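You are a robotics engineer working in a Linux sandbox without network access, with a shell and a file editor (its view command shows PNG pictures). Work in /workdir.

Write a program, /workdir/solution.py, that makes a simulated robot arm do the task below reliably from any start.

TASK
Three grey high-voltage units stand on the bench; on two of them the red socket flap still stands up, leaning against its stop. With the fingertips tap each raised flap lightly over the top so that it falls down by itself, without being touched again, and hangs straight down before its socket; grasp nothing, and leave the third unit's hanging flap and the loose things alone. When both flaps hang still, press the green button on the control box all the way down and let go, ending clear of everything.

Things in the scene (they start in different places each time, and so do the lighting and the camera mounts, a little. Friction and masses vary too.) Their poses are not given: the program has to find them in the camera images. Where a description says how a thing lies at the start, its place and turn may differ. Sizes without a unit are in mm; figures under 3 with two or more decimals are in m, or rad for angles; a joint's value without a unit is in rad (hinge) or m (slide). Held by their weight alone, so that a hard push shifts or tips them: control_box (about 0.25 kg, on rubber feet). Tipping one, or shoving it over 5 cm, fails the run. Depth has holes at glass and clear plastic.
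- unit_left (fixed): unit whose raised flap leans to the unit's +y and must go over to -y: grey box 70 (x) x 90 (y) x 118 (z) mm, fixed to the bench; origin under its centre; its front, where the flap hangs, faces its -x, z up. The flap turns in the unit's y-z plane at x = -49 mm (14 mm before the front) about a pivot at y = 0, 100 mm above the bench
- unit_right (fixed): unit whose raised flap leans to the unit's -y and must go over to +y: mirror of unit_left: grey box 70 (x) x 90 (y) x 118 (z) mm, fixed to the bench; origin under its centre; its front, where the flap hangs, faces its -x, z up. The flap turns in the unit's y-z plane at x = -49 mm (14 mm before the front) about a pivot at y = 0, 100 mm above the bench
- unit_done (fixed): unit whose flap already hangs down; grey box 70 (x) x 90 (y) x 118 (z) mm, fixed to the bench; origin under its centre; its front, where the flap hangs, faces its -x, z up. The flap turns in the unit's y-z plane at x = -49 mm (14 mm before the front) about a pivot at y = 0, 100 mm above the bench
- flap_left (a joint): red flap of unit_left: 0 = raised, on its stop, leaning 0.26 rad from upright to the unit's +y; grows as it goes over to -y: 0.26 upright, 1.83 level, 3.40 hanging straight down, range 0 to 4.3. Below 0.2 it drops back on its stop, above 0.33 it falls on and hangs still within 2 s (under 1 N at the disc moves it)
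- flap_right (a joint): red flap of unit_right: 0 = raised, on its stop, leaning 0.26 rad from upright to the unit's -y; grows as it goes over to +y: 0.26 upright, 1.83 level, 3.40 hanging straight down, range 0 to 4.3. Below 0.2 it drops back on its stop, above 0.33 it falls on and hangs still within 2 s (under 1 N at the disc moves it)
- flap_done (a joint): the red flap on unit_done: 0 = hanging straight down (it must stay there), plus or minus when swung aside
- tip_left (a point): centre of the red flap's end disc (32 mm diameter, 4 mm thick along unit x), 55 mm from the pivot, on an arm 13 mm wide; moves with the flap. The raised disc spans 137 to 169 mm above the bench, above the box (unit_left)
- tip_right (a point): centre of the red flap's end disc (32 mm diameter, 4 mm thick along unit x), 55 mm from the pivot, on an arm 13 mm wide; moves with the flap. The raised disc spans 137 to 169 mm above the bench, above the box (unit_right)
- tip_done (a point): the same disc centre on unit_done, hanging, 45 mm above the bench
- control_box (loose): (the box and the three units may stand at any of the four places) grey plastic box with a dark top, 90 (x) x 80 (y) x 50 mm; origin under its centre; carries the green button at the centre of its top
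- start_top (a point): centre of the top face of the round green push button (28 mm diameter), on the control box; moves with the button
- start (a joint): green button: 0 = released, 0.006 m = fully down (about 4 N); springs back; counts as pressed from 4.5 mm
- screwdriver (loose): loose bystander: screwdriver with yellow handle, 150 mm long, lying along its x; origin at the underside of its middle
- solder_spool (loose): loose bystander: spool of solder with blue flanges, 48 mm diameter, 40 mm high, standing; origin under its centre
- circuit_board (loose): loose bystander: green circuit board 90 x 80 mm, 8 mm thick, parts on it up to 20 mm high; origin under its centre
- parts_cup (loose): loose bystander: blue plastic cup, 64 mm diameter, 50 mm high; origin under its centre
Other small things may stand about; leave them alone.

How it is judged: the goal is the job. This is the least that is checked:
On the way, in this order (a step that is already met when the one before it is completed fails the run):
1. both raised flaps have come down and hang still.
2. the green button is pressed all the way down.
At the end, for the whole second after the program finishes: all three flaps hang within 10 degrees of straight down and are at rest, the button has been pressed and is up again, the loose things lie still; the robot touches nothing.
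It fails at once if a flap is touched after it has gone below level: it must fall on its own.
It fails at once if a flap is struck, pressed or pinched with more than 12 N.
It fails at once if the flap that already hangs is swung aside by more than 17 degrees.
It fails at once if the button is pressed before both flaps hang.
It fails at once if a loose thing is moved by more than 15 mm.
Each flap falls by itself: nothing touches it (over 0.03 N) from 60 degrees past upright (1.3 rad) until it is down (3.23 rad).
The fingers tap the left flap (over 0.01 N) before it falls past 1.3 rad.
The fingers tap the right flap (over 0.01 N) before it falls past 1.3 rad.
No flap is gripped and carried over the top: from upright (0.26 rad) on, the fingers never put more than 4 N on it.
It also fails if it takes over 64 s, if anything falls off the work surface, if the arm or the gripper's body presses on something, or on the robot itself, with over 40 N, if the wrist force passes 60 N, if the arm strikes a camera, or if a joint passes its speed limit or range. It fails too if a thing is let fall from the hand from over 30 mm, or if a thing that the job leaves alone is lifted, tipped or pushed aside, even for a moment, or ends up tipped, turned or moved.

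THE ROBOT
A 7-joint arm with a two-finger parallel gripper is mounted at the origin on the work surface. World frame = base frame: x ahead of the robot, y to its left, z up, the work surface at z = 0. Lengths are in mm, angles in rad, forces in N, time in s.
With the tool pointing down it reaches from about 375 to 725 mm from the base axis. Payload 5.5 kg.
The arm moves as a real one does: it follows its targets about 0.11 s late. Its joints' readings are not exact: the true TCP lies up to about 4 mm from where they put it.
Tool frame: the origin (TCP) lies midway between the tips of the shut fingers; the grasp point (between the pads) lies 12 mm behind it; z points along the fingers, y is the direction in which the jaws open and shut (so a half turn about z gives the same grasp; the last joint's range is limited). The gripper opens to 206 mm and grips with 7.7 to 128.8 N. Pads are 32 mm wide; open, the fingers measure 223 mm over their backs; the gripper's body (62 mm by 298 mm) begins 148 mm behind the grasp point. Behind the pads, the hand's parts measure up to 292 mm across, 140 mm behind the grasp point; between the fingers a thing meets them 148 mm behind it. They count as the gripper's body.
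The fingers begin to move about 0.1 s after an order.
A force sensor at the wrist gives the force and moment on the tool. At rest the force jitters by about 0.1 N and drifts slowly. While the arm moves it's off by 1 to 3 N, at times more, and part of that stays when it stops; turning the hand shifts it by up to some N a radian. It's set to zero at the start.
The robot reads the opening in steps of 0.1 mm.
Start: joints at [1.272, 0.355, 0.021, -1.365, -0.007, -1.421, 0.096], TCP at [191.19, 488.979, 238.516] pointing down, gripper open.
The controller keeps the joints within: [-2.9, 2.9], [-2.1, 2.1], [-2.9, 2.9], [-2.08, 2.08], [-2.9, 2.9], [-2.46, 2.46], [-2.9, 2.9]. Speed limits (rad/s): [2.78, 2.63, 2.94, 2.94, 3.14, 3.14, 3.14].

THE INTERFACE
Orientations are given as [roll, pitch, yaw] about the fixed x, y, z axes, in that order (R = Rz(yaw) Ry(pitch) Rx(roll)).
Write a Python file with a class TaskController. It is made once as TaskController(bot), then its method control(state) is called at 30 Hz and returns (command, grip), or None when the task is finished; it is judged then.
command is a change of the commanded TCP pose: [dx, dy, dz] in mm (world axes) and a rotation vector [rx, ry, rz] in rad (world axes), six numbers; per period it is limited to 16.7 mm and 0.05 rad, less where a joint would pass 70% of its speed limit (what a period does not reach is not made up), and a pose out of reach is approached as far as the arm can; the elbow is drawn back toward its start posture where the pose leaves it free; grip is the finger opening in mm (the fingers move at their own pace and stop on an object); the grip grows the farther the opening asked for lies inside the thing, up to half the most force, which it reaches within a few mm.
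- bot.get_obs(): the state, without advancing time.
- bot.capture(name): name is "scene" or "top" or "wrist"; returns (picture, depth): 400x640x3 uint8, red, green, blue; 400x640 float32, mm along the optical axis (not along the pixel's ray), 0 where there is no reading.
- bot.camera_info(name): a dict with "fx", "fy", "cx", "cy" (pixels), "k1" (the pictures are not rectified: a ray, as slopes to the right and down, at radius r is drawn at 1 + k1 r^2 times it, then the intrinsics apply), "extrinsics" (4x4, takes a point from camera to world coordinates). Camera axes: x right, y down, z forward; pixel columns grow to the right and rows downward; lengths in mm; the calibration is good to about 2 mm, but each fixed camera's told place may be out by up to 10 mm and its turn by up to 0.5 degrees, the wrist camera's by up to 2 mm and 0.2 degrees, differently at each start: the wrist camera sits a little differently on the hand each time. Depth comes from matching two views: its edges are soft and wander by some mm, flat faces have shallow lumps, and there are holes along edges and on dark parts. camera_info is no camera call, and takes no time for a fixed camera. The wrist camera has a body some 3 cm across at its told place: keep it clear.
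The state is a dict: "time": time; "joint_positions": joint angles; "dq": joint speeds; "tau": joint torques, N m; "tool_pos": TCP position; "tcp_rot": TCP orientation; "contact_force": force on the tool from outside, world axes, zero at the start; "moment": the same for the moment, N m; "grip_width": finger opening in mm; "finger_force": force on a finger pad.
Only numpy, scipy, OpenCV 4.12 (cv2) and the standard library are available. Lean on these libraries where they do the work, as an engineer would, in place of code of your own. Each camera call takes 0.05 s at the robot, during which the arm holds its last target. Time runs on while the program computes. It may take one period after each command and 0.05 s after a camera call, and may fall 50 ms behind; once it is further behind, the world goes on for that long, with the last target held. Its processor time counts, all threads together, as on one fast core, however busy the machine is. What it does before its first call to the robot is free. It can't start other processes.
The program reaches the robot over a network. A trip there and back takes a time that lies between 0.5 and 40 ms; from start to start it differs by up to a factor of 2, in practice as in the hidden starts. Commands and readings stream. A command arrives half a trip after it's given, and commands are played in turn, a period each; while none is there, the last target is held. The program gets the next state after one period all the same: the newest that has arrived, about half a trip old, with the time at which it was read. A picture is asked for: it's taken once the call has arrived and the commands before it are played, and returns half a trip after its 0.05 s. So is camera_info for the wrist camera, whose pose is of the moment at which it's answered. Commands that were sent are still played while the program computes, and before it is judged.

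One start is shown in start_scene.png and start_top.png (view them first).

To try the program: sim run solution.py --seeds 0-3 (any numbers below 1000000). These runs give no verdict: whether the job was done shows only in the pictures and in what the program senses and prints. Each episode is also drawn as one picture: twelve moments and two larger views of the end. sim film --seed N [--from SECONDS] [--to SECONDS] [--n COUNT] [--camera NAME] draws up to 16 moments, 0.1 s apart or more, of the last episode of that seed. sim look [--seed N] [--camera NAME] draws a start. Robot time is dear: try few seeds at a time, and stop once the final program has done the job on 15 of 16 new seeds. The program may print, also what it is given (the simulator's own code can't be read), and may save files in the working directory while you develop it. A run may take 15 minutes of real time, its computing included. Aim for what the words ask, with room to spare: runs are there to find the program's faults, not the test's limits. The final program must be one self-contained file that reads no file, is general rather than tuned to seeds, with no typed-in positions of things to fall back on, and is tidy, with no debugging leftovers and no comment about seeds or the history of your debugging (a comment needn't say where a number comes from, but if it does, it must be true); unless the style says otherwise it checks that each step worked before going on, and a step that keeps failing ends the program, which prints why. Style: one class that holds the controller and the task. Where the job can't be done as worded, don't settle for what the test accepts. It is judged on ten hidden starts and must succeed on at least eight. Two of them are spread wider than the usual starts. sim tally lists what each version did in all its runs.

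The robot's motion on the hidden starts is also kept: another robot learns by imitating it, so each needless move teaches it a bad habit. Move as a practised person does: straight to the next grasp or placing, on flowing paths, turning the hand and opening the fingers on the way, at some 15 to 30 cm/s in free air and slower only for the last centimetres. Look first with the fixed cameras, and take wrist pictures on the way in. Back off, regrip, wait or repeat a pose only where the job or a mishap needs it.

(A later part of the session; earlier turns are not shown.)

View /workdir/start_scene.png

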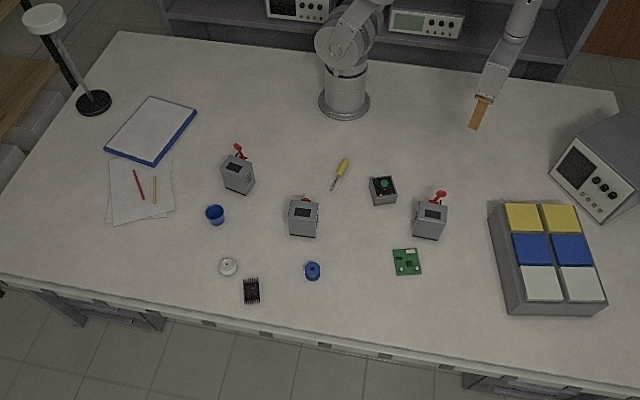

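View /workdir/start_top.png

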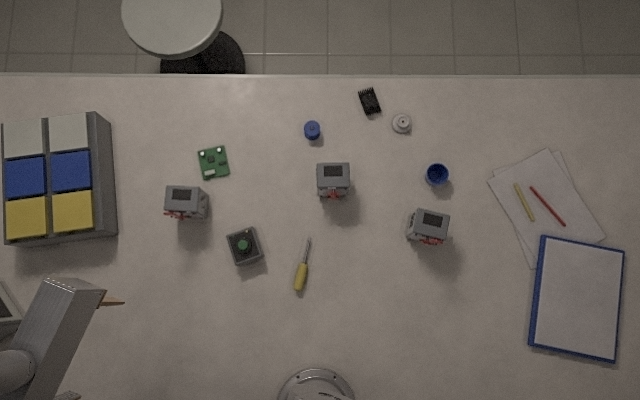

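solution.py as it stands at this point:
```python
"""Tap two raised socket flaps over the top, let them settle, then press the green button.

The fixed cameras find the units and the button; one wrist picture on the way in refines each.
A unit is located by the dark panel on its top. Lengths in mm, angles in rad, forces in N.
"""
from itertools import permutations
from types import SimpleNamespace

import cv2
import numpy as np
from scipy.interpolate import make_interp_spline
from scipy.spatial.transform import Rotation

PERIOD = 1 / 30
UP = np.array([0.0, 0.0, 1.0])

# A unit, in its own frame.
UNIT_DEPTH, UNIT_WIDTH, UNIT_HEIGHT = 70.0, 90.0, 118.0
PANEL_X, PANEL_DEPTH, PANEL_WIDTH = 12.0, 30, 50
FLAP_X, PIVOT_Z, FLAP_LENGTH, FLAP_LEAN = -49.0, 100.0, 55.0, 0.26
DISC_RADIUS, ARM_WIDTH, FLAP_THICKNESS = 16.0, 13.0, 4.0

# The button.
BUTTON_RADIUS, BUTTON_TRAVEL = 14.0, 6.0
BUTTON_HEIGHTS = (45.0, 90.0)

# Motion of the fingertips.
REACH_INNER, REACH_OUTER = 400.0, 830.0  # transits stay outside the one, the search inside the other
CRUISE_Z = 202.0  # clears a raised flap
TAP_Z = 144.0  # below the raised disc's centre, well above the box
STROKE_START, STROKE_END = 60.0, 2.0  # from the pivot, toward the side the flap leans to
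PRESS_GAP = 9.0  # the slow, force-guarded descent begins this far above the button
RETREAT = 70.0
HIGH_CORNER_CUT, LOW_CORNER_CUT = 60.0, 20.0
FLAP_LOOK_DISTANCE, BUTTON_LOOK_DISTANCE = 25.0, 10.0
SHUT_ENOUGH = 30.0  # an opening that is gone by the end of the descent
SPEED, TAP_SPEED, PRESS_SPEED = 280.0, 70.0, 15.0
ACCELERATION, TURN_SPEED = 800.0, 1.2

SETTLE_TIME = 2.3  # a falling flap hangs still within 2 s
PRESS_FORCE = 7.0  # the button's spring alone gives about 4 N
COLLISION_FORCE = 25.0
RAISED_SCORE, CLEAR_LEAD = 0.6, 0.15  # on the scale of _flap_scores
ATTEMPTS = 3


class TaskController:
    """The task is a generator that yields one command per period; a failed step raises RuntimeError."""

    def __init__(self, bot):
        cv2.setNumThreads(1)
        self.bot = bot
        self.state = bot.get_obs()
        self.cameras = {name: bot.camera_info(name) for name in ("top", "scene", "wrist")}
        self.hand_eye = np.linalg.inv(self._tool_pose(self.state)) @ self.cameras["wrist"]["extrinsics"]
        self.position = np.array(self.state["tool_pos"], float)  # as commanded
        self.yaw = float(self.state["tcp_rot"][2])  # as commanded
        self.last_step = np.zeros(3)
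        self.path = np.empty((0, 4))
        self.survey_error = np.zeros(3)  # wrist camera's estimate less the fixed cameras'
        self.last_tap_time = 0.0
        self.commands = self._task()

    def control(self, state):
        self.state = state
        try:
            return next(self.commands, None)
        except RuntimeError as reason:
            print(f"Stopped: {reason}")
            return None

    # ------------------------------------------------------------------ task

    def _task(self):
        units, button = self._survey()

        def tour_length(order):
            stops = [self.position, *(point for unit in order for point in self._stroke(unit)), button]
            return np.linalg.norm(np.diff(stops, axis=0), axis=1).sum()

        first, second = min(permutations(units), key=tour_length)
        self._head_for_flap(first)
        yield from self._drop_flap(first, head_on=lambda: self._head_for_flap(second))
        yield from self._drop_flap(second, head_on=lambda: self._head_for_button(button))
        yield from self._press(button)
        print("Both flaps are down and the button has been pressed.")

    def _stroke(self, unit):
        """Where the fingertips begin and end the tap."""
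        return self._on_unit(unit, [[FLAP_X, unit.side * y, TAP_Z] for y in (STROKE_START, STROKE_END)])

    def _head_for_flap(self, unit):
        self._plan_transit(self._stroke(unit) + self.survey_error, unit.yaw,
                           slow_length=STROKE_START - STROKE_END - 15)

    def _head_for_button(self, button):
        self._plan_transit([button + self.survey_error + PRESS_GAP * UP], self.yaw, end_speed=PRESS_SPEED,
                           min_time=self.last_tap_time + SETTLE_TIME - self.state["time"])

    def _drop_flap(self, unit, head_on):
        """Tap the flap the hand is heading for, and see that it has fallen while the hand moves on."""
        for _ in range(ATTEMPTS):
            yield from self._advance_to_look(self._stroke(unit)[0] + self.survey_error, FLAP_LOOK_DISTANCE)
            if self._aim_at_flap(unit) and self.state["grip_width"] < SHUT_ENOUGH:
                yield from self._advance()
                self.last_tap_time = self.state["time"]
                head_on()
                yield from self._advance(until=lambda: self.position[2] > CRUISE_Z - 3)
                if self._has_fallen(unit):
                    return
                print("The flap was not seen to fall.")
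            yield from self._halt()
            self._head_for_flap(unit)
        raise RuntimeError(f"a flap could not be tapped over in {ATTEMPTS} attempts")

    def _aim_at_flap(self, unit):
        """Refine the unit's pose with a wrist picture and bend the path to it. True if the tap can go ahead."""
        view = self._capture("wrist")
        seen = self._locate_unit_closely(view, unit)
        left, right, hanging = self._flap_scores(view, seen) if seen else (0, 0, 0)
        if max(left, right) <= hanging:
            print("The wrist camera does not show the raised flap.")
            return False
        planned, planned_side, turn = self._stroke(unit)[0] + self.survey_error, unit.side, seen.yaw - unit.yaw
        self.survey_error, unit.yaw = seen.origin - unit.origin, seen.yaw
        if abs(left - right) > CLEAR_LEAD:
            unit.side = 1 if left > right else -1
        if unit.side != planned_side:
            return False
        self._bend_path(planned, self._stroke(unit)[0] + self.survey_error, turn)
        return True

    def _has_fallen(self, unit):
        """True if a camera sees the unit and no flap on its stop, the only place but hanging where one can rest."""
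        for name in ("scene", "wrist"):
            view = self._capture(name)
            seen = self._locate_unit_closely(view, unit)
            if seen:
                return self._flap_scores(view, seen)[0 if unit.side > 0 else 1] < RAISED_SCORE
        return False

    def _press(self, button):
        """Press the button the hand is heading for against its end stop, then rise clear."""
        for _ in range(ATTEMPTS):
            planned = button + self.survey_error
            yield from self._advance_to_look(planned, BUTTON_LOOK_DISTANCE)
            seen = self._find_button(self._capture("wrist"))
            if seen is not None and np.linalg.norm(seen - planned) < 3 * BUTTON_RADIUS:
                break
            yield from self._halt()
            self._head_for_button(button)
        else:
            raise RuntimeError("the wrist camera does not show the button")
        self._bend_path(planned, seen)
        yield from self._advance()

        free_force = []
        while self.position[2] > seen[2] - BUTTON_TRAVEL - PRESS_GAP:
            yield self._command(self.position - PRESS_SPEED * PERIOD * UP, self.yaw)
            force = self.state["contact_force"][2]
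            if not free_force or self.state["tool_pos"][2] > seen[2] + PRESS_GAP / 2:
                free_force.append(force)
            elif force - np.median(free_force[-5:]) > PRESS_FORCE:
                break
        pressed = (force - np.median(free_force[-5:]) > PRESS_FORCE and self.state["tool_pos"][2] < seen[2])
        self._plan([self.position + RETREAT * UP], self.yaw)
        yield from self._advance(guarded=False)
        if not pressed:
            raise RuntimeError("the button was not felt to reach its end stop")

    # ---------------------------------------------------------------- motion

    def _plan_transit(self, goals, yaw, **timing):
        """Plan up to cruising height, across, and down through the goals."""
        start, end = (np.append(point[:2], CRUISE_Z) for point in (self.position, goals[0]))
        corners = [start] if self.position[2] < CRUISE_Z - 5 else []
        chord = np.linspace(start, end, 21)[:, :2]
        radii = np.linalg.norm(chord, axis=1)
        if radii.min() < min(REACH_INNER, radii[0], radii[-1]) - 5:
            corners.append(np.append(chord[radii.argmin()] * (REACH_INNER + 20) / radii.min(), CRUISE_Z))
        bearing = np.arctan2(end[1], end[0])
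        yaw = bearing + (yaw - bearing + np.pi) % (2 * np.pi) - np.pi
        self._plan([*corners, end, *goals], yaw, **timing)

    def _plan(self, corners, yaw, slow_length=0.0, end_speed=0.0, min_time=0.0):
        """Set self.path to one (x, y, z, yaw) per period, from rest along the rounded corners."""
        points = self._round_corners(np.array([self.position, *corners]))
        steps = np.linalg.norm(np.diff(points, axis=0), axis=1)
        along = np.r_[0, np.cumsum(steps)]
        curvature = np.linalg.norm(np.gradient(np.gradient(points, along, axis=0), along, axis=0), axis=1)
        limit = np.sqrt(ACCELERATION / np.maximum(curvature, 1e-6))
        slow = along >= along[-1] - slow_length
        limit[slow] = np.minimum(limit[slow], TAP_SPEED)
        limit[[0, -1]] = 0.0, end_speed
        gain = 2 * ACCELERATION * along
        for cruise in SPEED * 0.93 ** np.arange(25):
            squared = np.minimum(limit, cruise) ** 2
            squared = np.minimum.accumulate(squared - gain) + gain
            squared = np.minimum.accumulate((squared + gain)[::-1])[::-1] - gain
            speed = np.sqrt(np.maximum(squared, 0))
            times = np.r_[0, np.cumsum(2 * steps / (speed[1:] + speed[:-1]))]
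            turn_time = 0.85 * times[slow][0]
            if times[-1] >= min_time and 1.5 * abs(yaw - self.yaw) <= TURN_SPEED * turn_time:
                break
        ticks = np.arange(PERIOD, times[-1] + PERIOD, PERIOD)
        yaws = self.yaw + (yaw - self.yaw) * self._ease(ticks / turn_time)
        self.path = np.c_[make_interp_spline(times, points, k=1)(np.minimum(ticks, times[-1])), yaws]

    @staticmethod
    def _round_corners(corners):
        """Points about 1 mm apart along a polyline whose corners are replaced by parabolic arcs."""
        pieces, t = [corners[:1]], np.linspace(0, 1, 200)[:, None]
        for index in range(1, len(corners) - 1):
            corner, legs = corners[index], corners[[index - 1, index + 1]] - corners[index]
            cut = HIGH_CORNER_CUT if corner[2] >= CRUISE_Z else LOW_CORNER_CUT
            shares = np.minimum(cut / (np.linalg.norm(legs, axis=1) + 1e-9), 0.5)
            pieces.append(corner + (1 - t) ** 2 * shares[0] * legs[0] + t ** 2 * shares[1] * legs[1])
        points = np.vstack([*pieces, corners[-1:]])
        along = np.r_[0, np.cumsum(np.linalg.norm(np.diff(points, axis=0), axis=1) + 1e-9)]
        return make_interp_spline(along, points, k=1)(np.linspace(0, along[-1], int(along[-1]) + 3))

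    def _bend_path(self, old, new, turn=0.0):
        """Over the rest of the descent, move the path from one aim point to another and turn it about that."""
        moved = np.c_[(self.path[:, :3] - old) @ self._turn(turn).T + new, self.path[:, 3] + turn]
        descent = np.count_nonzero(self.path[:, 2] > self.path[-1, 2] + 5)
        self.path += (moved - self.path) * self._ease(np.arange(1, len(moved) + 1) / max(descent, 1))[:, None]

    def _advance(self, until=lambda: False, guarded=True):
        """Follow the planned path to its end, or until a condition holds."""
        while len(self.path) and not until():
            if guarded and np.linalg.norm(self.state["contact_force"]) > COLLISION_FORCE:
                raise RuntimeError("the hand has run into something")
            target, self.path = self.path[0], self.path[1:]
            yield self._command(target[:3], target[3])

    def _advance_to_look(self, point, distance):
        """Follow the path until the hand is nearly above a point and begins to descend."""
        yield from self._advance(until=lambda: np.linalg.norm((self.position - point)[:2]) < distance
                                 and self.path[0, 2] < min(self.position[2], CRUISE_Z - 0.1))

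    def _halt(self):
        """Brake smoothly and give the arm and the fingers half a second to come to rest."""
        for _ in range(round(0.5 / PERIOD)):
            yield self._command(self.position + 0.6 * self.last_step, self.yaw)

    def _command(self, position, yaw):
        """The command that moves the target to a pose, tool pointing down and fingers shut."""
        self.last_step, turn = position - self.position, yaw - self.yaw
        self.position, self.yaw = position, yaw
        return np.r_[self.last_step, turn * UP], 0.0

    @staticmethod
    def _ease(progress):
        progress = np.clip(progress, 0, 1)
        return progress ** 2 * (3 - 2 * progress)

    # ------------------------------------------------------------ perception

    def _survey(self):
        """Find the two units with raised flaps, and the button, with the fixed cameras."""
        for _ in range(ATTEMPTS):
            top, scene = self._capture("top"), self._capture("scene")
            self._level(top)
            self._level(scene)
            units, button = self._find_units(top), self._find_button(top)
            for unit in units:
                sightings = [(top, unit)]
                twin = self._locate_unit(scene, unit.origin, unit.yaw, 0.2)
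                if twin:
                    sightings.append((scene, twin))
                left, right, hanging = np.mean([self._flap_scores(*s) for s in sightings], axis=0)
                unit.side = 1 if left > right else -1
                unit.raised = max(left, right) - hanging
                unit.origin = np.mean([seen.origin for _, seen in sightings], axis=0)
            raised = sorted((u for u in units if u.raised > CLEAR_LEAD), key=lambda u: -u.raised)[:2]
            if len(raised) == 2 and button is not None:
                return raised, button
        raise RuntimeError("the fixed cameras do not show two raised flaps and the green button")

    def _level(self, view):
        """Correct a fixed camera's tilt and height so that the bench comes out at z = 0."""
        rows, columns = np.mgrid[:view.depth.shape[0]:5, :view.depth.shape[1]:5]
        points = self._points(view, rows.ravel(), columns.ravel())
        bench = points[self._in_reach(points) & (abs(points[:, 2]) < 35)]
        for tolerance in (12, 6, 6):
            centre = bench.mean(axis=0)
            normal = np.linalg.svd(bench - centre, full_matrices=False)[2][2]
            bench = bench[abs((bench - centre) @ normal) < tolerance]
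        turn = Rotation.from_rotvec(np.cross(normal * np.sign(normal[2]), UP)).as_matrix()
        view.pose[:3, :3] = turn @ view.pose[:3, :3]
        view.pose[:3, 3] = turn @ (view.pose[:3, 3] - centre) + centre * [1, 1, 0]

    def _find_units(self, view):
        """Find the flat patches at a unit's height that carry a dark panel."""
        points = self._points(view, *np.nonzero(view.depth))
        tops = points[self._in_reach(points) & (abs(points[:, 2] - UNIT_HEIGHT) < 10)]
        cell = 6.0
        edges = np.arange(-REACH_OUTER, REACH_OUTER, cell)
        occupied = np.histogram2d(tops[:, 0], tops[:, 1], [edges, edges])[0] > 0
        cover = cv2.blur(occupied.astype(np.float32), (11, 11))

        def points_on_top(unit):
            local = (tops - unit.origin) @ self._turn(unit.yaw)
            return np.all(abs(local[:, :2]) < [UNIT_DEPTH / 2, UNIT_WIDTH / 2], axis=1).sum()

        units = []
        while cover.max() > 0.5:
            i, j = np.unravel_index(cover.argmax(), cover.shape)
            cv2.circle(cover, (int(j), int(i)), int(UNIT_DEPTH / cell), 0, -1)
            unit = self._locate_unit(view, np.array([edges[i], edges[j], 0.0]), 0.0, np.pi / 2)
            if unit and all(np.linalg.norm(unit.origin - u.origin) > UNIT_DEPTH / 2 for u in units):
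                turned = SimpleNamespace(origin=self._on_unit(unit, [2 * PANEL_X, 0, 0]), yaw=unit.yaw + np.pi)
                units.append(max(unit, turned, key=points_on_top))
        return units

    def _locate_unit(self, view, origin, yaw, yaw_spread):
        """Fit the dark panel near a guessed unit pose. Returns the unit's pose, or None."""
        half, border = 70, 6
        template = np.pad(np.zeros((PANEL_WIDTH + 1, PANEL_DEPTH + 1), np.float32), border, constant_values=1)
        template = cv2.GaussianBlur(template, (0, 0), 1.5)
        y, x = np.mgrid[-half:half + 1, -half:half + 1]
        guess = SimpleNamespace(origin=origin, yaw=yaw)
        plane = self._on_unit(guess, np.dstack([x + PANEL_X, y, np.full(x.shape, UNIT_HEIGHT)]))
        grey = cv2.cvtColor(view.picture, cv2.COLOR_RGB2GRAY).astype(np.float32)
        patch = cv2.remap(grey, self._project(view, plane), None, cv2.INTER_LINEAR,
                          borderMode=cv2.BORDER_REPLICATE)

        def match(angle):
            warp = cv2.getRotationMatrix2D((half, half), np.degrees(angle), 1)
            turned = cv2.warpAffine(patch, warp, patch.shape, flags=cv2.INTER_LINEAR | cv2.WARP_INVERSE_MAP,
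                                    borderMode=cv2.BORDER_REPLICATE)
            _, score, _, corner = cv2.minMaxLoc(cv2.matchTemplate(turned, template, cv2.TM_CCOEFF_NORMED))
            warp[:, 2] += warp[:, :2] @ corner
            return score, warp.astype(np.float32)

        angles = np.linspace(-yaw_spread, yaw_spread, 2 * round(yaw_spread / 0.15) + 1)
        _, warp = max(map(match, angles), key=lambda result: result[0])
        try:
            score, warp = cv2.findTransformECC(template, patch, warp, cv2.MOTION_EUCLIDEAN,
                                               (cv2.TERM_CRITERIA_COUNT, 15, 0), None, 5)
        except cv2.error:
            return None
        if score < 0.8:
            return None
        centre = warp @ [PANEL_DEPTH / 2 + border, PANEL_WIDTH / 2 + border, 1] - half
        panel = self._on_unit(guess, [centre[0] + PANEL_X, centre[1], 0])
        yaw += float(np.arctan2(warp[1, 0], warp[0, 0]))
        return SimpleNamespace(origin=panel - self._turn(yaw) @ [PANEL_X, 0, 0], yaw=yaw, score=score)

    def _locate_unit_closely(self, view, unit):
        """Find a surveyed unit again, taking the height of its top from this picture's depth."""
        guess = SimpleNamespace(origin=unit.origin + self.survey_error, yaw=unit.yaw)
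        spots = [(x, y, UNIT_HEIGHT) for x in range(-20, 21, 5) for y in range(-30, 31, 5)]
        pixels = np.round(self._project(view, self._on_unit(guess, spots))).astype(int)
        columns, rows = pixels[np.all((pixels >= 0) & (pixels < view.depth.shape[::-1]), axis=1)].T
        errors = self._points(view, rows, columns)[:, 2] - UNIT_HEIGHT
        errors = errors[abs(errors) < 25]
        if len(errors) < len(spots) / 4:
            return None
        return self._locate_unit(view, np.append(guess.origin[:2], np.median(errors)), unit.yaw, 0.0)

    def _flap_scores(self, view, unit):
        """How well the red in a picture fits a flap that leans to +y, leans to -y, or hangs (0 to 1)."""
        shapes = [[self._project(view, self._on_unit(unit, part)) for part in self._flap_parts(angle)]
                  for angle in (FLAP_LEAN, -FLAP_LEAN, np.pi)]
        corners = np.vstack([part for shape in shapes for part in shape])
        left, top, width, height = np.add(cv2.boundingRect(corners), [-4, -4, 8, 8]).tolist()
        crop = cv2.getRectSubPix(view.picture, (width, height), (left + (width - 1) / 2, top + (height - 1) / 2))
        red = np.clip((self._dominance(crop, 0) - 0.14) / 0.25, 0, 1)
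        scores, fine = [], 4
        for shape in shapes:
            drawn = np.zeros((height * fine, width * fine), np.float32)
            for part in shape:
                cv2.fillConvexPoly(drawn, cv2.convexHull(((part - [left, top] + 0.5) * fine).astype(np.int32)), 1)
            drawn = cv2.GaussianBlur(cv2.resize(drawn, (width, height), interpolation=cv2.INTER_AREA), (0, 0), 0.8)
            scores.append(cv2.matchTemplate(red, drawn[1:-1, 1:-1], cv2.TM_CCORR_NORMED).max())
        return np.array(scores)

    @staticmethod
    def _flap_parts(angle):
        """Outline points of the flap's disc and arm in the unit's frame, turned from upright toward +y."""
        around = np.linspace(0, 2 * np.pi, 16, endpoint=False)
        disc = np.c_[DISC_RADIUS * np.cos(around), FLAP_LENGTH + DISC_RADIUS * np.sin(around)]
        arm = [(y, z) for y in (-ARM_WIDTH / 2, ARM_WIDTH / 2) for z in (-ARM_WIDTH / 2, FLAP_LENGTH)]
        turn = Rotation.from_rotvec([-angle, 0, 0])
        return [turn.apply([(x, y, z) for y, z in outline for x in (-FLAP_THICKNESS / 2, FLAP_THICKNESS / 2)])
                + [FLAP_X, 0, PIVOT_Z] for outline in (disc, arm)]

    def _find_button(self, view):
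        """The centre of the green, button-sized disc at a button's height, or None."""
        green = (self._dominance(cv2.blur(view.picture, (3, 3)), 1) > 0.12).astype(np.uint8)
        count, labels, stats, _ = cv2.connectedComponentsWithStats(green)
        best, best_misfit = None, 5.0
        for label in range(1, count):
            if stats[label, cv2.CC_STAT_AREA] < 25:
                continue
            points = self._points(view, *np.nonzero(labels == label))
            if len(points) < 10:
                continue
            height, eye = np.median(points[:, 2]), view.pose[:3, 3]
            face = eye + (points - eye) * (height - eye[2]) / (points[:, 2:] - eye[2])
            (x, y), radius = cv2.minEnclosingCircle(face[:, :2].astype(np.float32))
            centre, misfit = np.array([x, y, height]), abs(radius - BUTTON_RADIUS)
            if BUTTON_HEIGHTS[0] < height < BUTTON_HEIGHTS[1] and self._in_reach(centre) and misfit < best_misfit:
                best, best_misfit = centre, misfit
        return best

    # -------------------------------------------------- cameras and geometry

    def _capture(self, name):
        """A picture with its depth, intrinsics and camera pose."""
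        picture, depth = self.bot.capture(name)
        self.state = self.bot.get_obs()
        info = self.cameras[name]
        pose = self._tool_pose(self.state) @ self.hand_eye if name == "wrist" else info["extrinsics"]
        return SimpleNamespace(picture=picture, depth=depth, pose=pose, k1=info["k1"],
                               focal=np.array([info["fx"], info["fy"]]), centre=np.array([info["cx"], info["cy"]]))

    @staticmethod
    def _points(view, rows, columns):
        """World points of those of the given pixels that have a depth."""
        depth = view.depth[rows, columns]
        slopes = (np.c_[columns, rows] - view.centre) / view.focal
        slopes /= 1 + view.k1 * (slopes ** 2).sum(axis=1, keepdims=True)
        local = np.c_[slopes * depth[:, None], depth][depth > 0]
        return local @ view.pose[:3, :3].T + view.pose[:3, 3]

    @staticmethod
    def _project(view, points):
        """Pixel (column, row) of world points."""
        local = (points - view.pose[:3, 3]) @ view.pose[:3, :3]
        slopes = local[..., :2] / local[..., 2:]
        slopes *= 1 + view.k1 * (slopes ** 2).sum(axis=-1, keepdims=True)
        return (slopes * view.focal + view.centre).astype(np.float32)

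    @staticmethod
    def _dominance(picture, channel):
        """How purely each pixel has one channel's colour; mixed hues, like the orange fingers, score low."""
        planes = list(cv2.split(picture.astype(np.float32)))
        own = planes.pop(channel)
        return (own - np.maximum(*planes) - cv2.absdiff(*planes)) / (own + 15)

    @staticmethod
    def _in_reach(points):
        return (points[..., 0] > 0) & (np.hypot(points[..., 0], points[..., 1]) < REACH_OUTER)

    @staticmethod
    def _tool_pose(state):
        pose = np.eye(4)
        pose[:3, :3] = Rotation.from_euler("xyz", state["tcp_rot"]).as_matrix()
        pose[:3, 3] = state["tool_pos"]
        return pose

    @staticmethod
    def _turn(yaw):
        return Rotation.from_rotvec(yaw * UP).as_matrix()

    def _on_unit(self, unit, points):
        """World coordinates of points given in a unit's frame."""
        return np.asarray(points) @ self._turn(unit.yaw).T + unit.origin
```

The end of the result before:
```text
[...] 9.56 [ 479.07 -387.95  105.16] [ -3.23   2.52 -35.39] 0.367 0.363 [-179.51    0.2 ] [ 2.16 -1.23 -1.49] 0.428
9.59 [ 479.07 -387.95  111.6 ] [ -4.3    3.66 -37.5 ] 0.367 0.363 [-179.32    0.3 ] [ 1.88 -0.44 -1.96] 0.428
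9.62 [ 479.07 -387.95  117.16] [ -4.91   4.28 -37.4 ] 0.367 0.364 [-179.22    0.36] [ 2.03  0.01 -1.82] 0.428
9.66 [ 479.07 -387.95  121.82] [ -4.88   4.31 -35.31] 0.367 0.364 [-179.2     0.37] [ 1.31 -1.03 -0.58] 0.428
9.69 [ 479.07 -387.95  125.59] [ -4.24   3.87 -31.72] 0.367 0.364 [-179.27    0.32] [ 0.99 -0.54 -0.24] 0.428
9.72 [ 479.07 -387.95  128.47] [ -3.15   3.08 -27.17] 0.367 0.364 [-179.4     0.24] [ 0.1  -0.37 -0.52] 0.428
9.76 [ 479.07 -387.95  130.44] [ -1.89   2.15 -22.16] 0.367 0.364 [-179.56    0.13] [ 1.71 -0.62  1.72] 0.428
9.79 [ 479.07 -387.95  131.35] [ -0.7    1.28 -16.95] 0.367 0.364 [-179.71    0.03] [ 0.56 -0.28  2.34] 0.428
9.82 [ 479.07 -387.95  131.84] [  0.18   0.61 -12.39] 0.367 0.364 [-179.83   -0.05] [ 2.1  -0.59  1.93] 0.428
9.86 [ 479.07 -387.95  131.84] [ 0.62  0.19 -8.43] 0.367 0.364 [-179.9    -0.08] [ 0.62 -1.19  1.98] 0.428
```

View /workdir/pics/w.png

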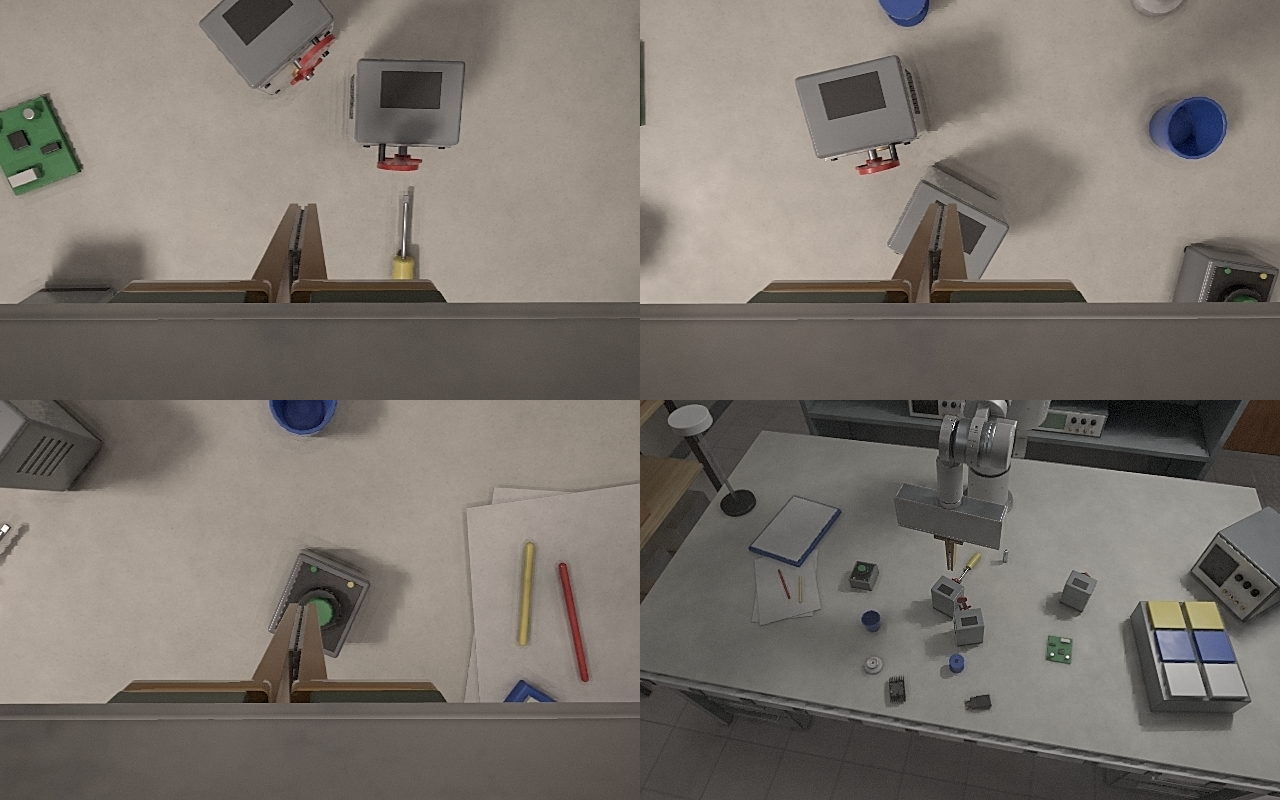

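```bash
cd /workdir; cat > ed2.py <<'E'
s=open('solution.py').read()
def rep(a,b):
    global s
    assert s.count(a)==1,a
    s=s.replace(a,b)
def span(a,b,n):
    global s
    i=s.index(a); j=s.index(b,i); s=s[:i]+n+s[j:]
span("    def _press(","    # ---------------------------------------------------------------- motion",'''    def _press(self, button):
        """Press the button the hand is heading for against its end stop, then rise clear."""
        for _ in range(ATTEMPTS):
            planned = button + self.survey_error
            yield from self._advance(until=lambda: self._button_in_sight(planned))
            seen = self._find_button(self._capture("wrist"))
            if seen is not None and np.linalg.norm(seen - planned) < 3 * BUTTON_RADIUS:
                self.survey_error = seen - button
                self._bend_path(planned, seen)
                yield from self._advance()
                pressed = yield from self._push_to_stop(seen[2])
                self._plan([self.position + RETREAT * UP], self.yaw)
                yield from self._advance(guarded=False)
                if pressed:
                    return
                print("The button was not felt to reach its end stop.")
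            else:
                print("The wrist camera does not show the button.")
                yield from self._halt()
            self._head_for_button(button)
        raise RuntimeError(f"the button could not be pressed in {ATTEMPTS} attempts")

    def _push_to_stop(self, top):
        """Push down, ever slower as the spring resists. True if a hard stop is felt below the button's top."""
        unloaded = [self.state["contact_force"][2]]
        while self.position[2] > top - BUTTON_TRAVEL - PRESS_GAP:
            height, force = self.state["tool_pos"][2], self.state["contact_force"][2]
            load = force - np.median(unloaded[-7:])
            if load > STOP_FORCE:
                yield self._command(self.position + RELIEF * UP, self.yaw)
                return height < top - BUTTON_TRAVEL / 4
            if height > top + BUTTON_TRAVEL / 2:
                unloaded.append(force)
            speed = np.interp(load, [SPRING_FORCE / 4, SPRING_FORCE * 3 / 4], [PRESS_SPEED, CREEP_SPEED])
            yield self._command(self.position - speed * PERIOD * UP, self.yaw)
        return False

    def _flap_in_sight(self, unit):
        """True once the hand is nearly above the start of the stroke and begins to descend."""
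        offset = self._stroke(unit)[0] + self.survey_error - self.position
        return np.linalg.norm(offset[:2]) < 25 and self.path[0, 2] < min(self.position[2], CRUISE_Z - 0.1)

    def _button_in_sight(self, button):
        """True once the button is near and ahead of or beside the fingers, or else right below them."""
        ahead, beside, _ = (button - self.state["tool_pos"]) @ self._turn(self.yaw)
        distance = np.hypot(ahead, beside)
        unhidden = ahead > 10 or (abs(beside) > 50 and ahead > -60)
        return self.position[2] >= self.path[0, 2] and (distance < 6 or (distance < 75 and unhidden))

''')
span("    def _advance_to_look","    def _halt","")
rep("self._advance_to_look(self._stroke(unit)[0] + self.survey_error, FLAP_LOOK_DISTANCE)","self._advance(until=lambda: self._flap_in_sight(unit))")
rep("FLAP_LOOK_DISTANCE, BUTTON_LOOK_DISTANCE = 25.0, 10.0\n","")
rep("RETREAT = 70.0\n","RELIEF, RETREAT = 1.0, 70.0  # the first step off the button's end stop, and the rise after it\n")
rep("PRESS_SPEED = 280.0, 70.0, 15.0","PRESS_SPEED, CREEP_SPEED = 270.0, 70.0, 18.0, 6.0")
rep("800.0, 1.2","700.0, 1.3")
rep("60.0, 2.0  #","60.0, 4.0  #")
rep("SETTLE_TIME = 2.3  # a falling flap hangs still within 2 s","SETTLE_TIME = 2.0  # a tapped flap hangs still after this long; the slow descent to the button comes later")
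rep("PRESS_FORCE = 7.0  # the button's spring alone gives about 4 N","SPRING_FORCE, STOP_FORCE = 4.0, 8.0  # the button's spring when fully down, and a load only its end stop gives")
rep("PERIOD = 1 / 30\n","PERIOD = 1 / 30\nCAPTURE_TIME = 0.05  # a picture is this much older than the state that follows it\n")
span("    def _capture(","        return SimpleNamespace(picture",'''    def _capture(self, name):
        """A picture with its depth, intrinsics and the camera's pose at the moment it was taken."""
        before = self.state
        picture, depth = self.bot.capture(name)
        self.state = after = self.bot.get_obs()
        info = self.cameras[name]
        pose = info["extrinsics"]
        if name == "wrist":
            share = 1 - CAPTURE_TIME / max(after["time"] - before["time"], CAPTURE_TIME)
            pose = ((1 - share) * self._tool_pose(before) + share * self._tool_pose(after)) @ self.hand_eye
''')
span("            points = self._points(view, *np.nonzero(labels","            (x, y), radius",'''            pixels = np.nonzero(labels == label)
            points = self._points(view, *pixels)
            if len(points) < 10:
                continue
            height, eye, rays = np.median(points[:, 2]), view.pose[:3, 3], self._rays(view, *pixels)
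            face = eye + rays * (height - eye[2]) / rays[:, 2:]
''')
span("    @staticmethod\n    def _points","    @staticmethod\n    def _project",'''    @staticmethod
    def _rays(view, rows, columns):
        """World directions of pixels, scaled to unit depth."""
        slopes = (np.c_[columns, rows] - view.centre) / view.focal
        slopes /= 1 + view.k1 * (slopes ** 2).sum(axis=1, keepdims=True)
        return np.c_[slopes, np.ones(len(slopes))] @ view.pose[:3, :3].T

    def _points(self, view, rows, columns):
        """World points of those of the given pixels that have a depth."""
        depth = view.depth[rows, columns]
        return (view.pose[:3, 3] + self._rays(view, rows, columns) * depth[:, None])[depth > 0]

''')
rep("            for unit in units:\n                sightings","            disagreements = []\n            for unit in units:\n                sightings")
rep("                    sightings.append((scene, twin))\n","                    sightings.append((scene, twin))\n                    disagreements.append(twin.origin - unit.origin)\n")
rep("                unit.origin = np.mean([seen.origin for _, seen in sightings], axis=0)\n","            if disagreements:\n                self.survey_error = np.mean(disagreements, axis=0) / 2\n")
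rep("# wrist camera's estimate less the fixed cameras'","# the latest correction to the places the top camera gave")
open('solution.py','w').write(s)
E
python3 ed2.py
python3 - <<'E'
s=open('/workdir/tail.txt').read()
s=s.replace("    def control(","""    def _push_to_stop(s,top):
        r=yield from super()._push_to_stop(top); print('     stop at t=%.2f'%s.state['time'],s.state['tool_pos'],'below top %.1f'%(top-s.state['tool_pos'][2]),'since tap %.2f'%(s.state['time']-s.last_tap_time)); return r
    def _task(s):
        yield from super()._task()
        yield from s._halt()
        print('     static button',s._find_button(s._capture('wrist'))); s._capture('top')
    def control(""")
open('/workdir/tail.txt','w').write(s)
E
cat solution.py tail.txt > dev.py; sim run dev.py --seeds 0,4,6,7
```

```text
seed 0: ran (12.5 s, 0.12 s of it while the program computed)
  peaks (forces smoothed over 0.04 s; joint_speed as a share of its limit): {'wrist_N': 23.34, 'joint_speed': 0.28}
  printed:
    /workdir/data/r_318375.pkl
     cap top 0.01->0.07 [191.01 488.61 238.1 ] grip 205.547
     cap scene 0.07->0.12 [191.01 488.61 238.1 ] grip 205.547
    [(array([650.67,  27.71,   0.  ]), 18.6, -1, 0.63), (array([547.43, -57.54,   0.  ]), -22.9, 1, 0.58)] [ 486.48 -380.02   66.22]
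     cap wrist 2.52->2.58 [504.95  35.15 204.15] grip 0.428
         [536.86 -59.06  -3.15] -21.7 [0.76 0.34 0.36]
         bend [-6.05 -3.44 -3.15] 0.02 [513.53  14.81 140.85]
     cap scene 4.38->4.45 [515.61 -37.4  201.4 ] grip 0.428
         [536.18 -54.04   0.59] -22.3 [0.27 0.29 0.32]
     cap wrist 4.72->4.78 [584.14 -42.59 205.16] grip 0.428
         [641.26  27.95  -2.16] 18.8 [0.4  0.81 0.57]
         bend [1.41 1.67 1.  ] 0.003 [614.19 -44.63 141.84]
     cap scene 6.62->6.68 [591.73 -10.1  198.8 ] grip 0.428
         [638.18  31.71  -0.6 ] 18.5 [0.3  0.31 0.33]
     cap wrist 7.92->7.98 [ 489.32 -330.69  205.16] grip 0.428
         bend [ 0.49 -0.17  5.14] 0.0 [ 477.57 -379.95   69.21]
         stop at t=9.95 [ 478.83 -378.04   64.34] below top 4.9 since tap 3.93
    Both flaps are down and the button has been pressed.
     cap wrist 11.08->11.14 [ 477.29 -379.2   134.89] grip 0.428
         static button [ 478.23 -377.27   69.9 ]
     cap top 11.14->11.20 [ 477.35 -379.25  135.08] grip 0.428
seed 4: ran (13.19 s, 0.12 s of it while the program computed)
  peaks (forces smoothed over 0.04 s; joint_speed as a share of its limit): {'wrist_N': 15.95, 'joint_speed': 0.23}
  printed:
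    /workdir/data/r_298402.pkl
     cap top 0.01->0.07 [191.02 488.61 238.1 ] grip 205.547
     cap scene 0.07->0.13 [191.02 488.61 238.1 ] grip 205.547
    [(array([687.79, 113.93,   0.  ]), -0.0, 1, 0.66), (array([ 433.31, -237.55,    0.  ]), -28.6, -1, 0.5)] [619.13 -36.1   68.06]
     cap wrist 2.42->2.49 [615.4  185.44 205.94] grip 0.428
         [686.23 110.15  -4.85] 0.1 [0.78 0.35 0.36]
         bend [-0.82 -0.93 -4.85] 0.002 [637.13 170.06 139.15]
     cap scene 4.29->4.36 [630.01 101.67 198.36] grip 0.428
         [683.42 108.88  -1.01] 0.2 [0.32 0.31 0.33]
     cap wrist 5.96->6.03 [ 373.78 -246.08  200.32] grip 0.428
         [ 436.38 -238.32   -4.25] -28.9 [0.36 0.63 0.4 ]
         bend [4.46 3.43 0.61] -0.006 [ 364.49 -267.18  139.75]
     cap scene 7.83->7.89 [ 407.36 -207.38  198.41] grip 0.428
         [ 434.78 -241.86   -0.57] -27.9 [0.3  0.29 0.34]
     cap wrist 8.72->8.79 [581.24 -69.42 204.03] grip 0.428
         bend [-3.94 -3.25  4.14] 0.0 [618.26 -40.13  67.96]
         stop at t=10.62 [618.62 -39.11  64.34] below top 3.6 since tap 3.40
    Both flaps are down and the button has been pressed.
     cap wrist 11.76->11.82 [617.73 -39.72 134.49] grip 0.428
         static button [615.39 -42.    68.05]
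     cap top 11.82->11.88 [618.05 -39.72 134.81] grip 0.428
seed 6: ran (13.47 s, 0.12 s of it while the program computed)
  peaks (forces smoothed over 0.04 s; joint_speed as a share of its limit): {'wrist_N': 16.5, 'joint_speed': 0.25}
  printed:
    /workdir/data/r_333985.pkl
     cap top 0.01->0.07 [191.02 488.61 238.1 ] grip 205.547
     cap scene 0.07->0.12 [191.02 488.61 238.1 ] grip 205.547
    [(array([ 569.17, -403.34,    0.  ]), -14.3, 1, 0.63), (array([527.6 , -29.45,   0.  ]), -3.4, -1, 0.6)] [661.22 -12.87  70.16]
     cap wrist 2.78->2.85 [468.85 -64.74 202.08] grip 0.428
         [526.36 -29.4   -0.83] -3.4 [0.31 0.81 0.37]
         bend [-4.73 -1.05 -0.83] 0.0 [473.85 -86.36 143.17]
     cap scene 4.65->4.72 [483.04 -50.95 200.19] grip 0.428
         [532.62 -28.53  -3.5 ] -1.6 [0.23 0.24 0.25]
     cap wrist 5.68->5.75 [ 530.84 -306.73  202.38] grip 0.428
         [ 566.71 -401.56   -1.34] -15.5 [0.74 0.32 0.37]
         bend [ 0.23  2.38 -0.51] -0.02 [ 535.49 -330.67  142.66]
     cap scene 7.55->7.62 [ 528.08 -367.42  198.68] grip 0.428
         [ 578.31 -402.49    0.39] -15.2 [0.36 0.33 0.38]
     cap wrist 8.82->8.88 [638.39 -60.63 205.01] grip 0.428
         bend [2.08 1.52 2.88] 0.0 [660.84  -9.57  71.7 ]
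         stop at t=10.92 [661.05  -8.62  64.29] below top 7.4 since tap 3.97
    Both flaps are down and the button has been pressed.
     cap wrist 12.05->12.12 [660.32  -9.24 134.64] grip 0.428
         static button [656.95 -12.8   71.64]
     cap top 12.12->12.18 [660.63  -9.21 134.96] grip 0.428
seed 7: ran (12.97 s, 0.12 s of it while the program computed)
  peaks (forces smoothed over 0.04 s; joint_speed as a share of its limit): {'wrist_N': 22.55, 'joint_speed': 0.26}
  printed:
    /workdir/data/r_293123.pkl
     cap top 0.01->0.07 [191.02 488.61 238.1 ] grip 205.547
     cap scene 0.07->0.12 [191.02 488.62 238.1 ] grip 205.547
    [(array([ 584.65, -191.66,    0.  ]), -3.4, -1, 0.69), (array([ 468.88, -219.02,    0.  ]), 6.1, 1, 0.53)] [396.64 212.8   67.66]
     cap wrist 2.98->3.04 [ 405.68 -129.69  202.03] grip 0.428
         [ 460.82 -215.23   -2.63] 5.3 [0.87 0.37 0.34]
         bend [-0.57 -0.61 -2.63] -0.015 [ 406.5  -159.99  141.37]
     cap scene 4.84->4.90 [ 432.76 -219.62  200.7 ] grip 0.428
         [ 455.79 -207.23    1.45] 5.0 [0.16 0.15 0.23]
     cap wrist 5.17->5.22 [ 497.72 -236.68  203.74] grip 0.428
         [ 577.54 -188.5    -2.35] -3.8 [0.39 0.81 0.61]
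         bend [ 0.64 -0.33  0.28] -0.006 [ 524.72 -245.17  141.65]
     cap scene 7.03->7.08 [ 524.52 -172.87  199.27] grip 0.428
         [ 570.43 -181.77   -0.82] -3.4 [0.33 0.34 0.35]
     cap wrist 8.42->8.48 [402.1  168.15 202.05] grip 0.428
         bend [ 1.68 -1.24  4.33] 0.0 [391.21 214.73  69.64]
         stop at t=10.42 [391.79 215.38  64.44] below top 5.2 since tap 3.99
    Both flaps are down and the button has been pressed.
     cap wrist 11.55->11.62 [391.27 214.7  134.94] grip 0.428
         static button [387.68 208.42  69.65]
     cap top 11.62->11.68 [391.41 214.67 135.21] grip 0.428
seed 0 drawn, picture: /workdir/pics/film_13_0.png
seed 4 drawn, picture: /workdir/pics/film_13_4.png
seed 6 drawn, picture: /workdir/pics/film_13_6.png
seed 7 drawn, picture: /workdir/pics/film_13_7.png
4 run
```

```bash
cd /workdir; cat > an2.py <<'E'
import pickle,sys,numpy as np,cv2, solution as S
from types import SimpleNamespace as NS
np.set_printoptions(precision=1,suppress=True,linewidth=250)
t=S.TaskController.__new__(S.TaskController); t.survey_error=np.zeros(3)
rows=[]
for f in sys.argv[1:]:
    log,views,cams,o=pickle.load(open(f'data/r_{f}.pkl','rb'))
    a=np.array([[s['tool_pos'][2],s['contact_force'][2]] for s,p,y in log if p[2]<80]); print(a[::2].T)
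    units=t._find_units(views[0][1]); row=[]
    W=[v for n,v,_,_ in views if n=='wrist']
    for k,v in enumerate(W):
        if k<2:
            u=min(units,key=lambda u:np.linalg.norm((u.origin-v.pose[:3,3])[:2]-[10,0])); u=t._locate_unit_closely(v,u) or u
            pts=np.vstack([t._project(v,t._on_unit(u,t._flap_parts(a)[0])) for a in (.26,-.26)])
        else:
            if k==2: b=t._find_button(v)
            an=np.linspace(0,6.28,24); pts=t._project(v,b+14*np.c_[np.cos(an),np.sin(an),0*an])
        c=np.round(pts.mean(0)); im=cv2.resize(cv2.getRectSubPix(v.picture,(101,81),tuple(map(float,c))),None,fx=4,fy=4)
        for p in (pts-c+[50.5,40.5])*4: cv2.circle(im,tuple(map(int,p)),1,(0,255,255),-1)
        row.append(im)
    rows.append(np.hstack(row))
cv2.imwrite('pics/w.png',np.vstack(rows)[...,::-1])
E
python3 an2.py 318375 298402 333985 293123; sim film --seed 6 --from 3.5 --to 6.5 --n 16 --camera top
```

View /workdir/pics/w.png

```text
[[89.5 82.4 78.7 77.8 77.6 77.2 76.5 75.7 74.4 72.9 71.3 69.8 68.4 67.1 66.2 65.4 65.  64.6 64.3 64.3 64.2]
 [-1.1 -2.5 -1.6 -0.3  0.5  0.4  0.3  0.2  0.3  0.   0.4  1.8  1.8  3.   3.3  3.4  3.5  6.1 16.2 19.9 22.3]]
[[93.1 84.3 79.1 77.1 76.8 76.6 75.9 74.6 73.  71.2 69.7 68.4 67.3 66.3 65.5 64.8 64.4 64.3 64.3 64.3]
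 [-1.3 -0.7 -0.9 -0.5  0.4  0.6  0.7  0.8 -0.1  0.2  1.6  2.1  2.2  2.8  3.5  3.6 12.8 16.1 16.  15.9]]
[[81.8 80.4 80.4 80.2 79.6 78.5 77.  75.3 73.7 72.2 70.9 69.7 68.6 67.4 66.4 65.5 64.8 64.4 64.3 64.3 64.3]
 [-1.6 -0.5  0.3 -0.1  0.2  1.1  0.8  0.6  0.2 -0.2 -0.1  1.6  2.2  2.8  2.7  3.3  3.8 13.1 16.5 16.5 16.1]]
[[94.  86.2 81.7 79.8 79.  78.1 77.  75.7 74.3 73.  71.8 70.4 69.  67.8 66.7 65.9 65.2 64.7 64.4 64.4 64.5]
 [-3.1 -2.2 -1.8 -0.8  0.2  0.4  0.4  0.1 -0.2 -0.   0.2  1.7  1.8  2.1  2.7  3.1  3.6  7.3 20.9 22.5 17.3]]
picture: /workdir/pics/part_0_6.png
```

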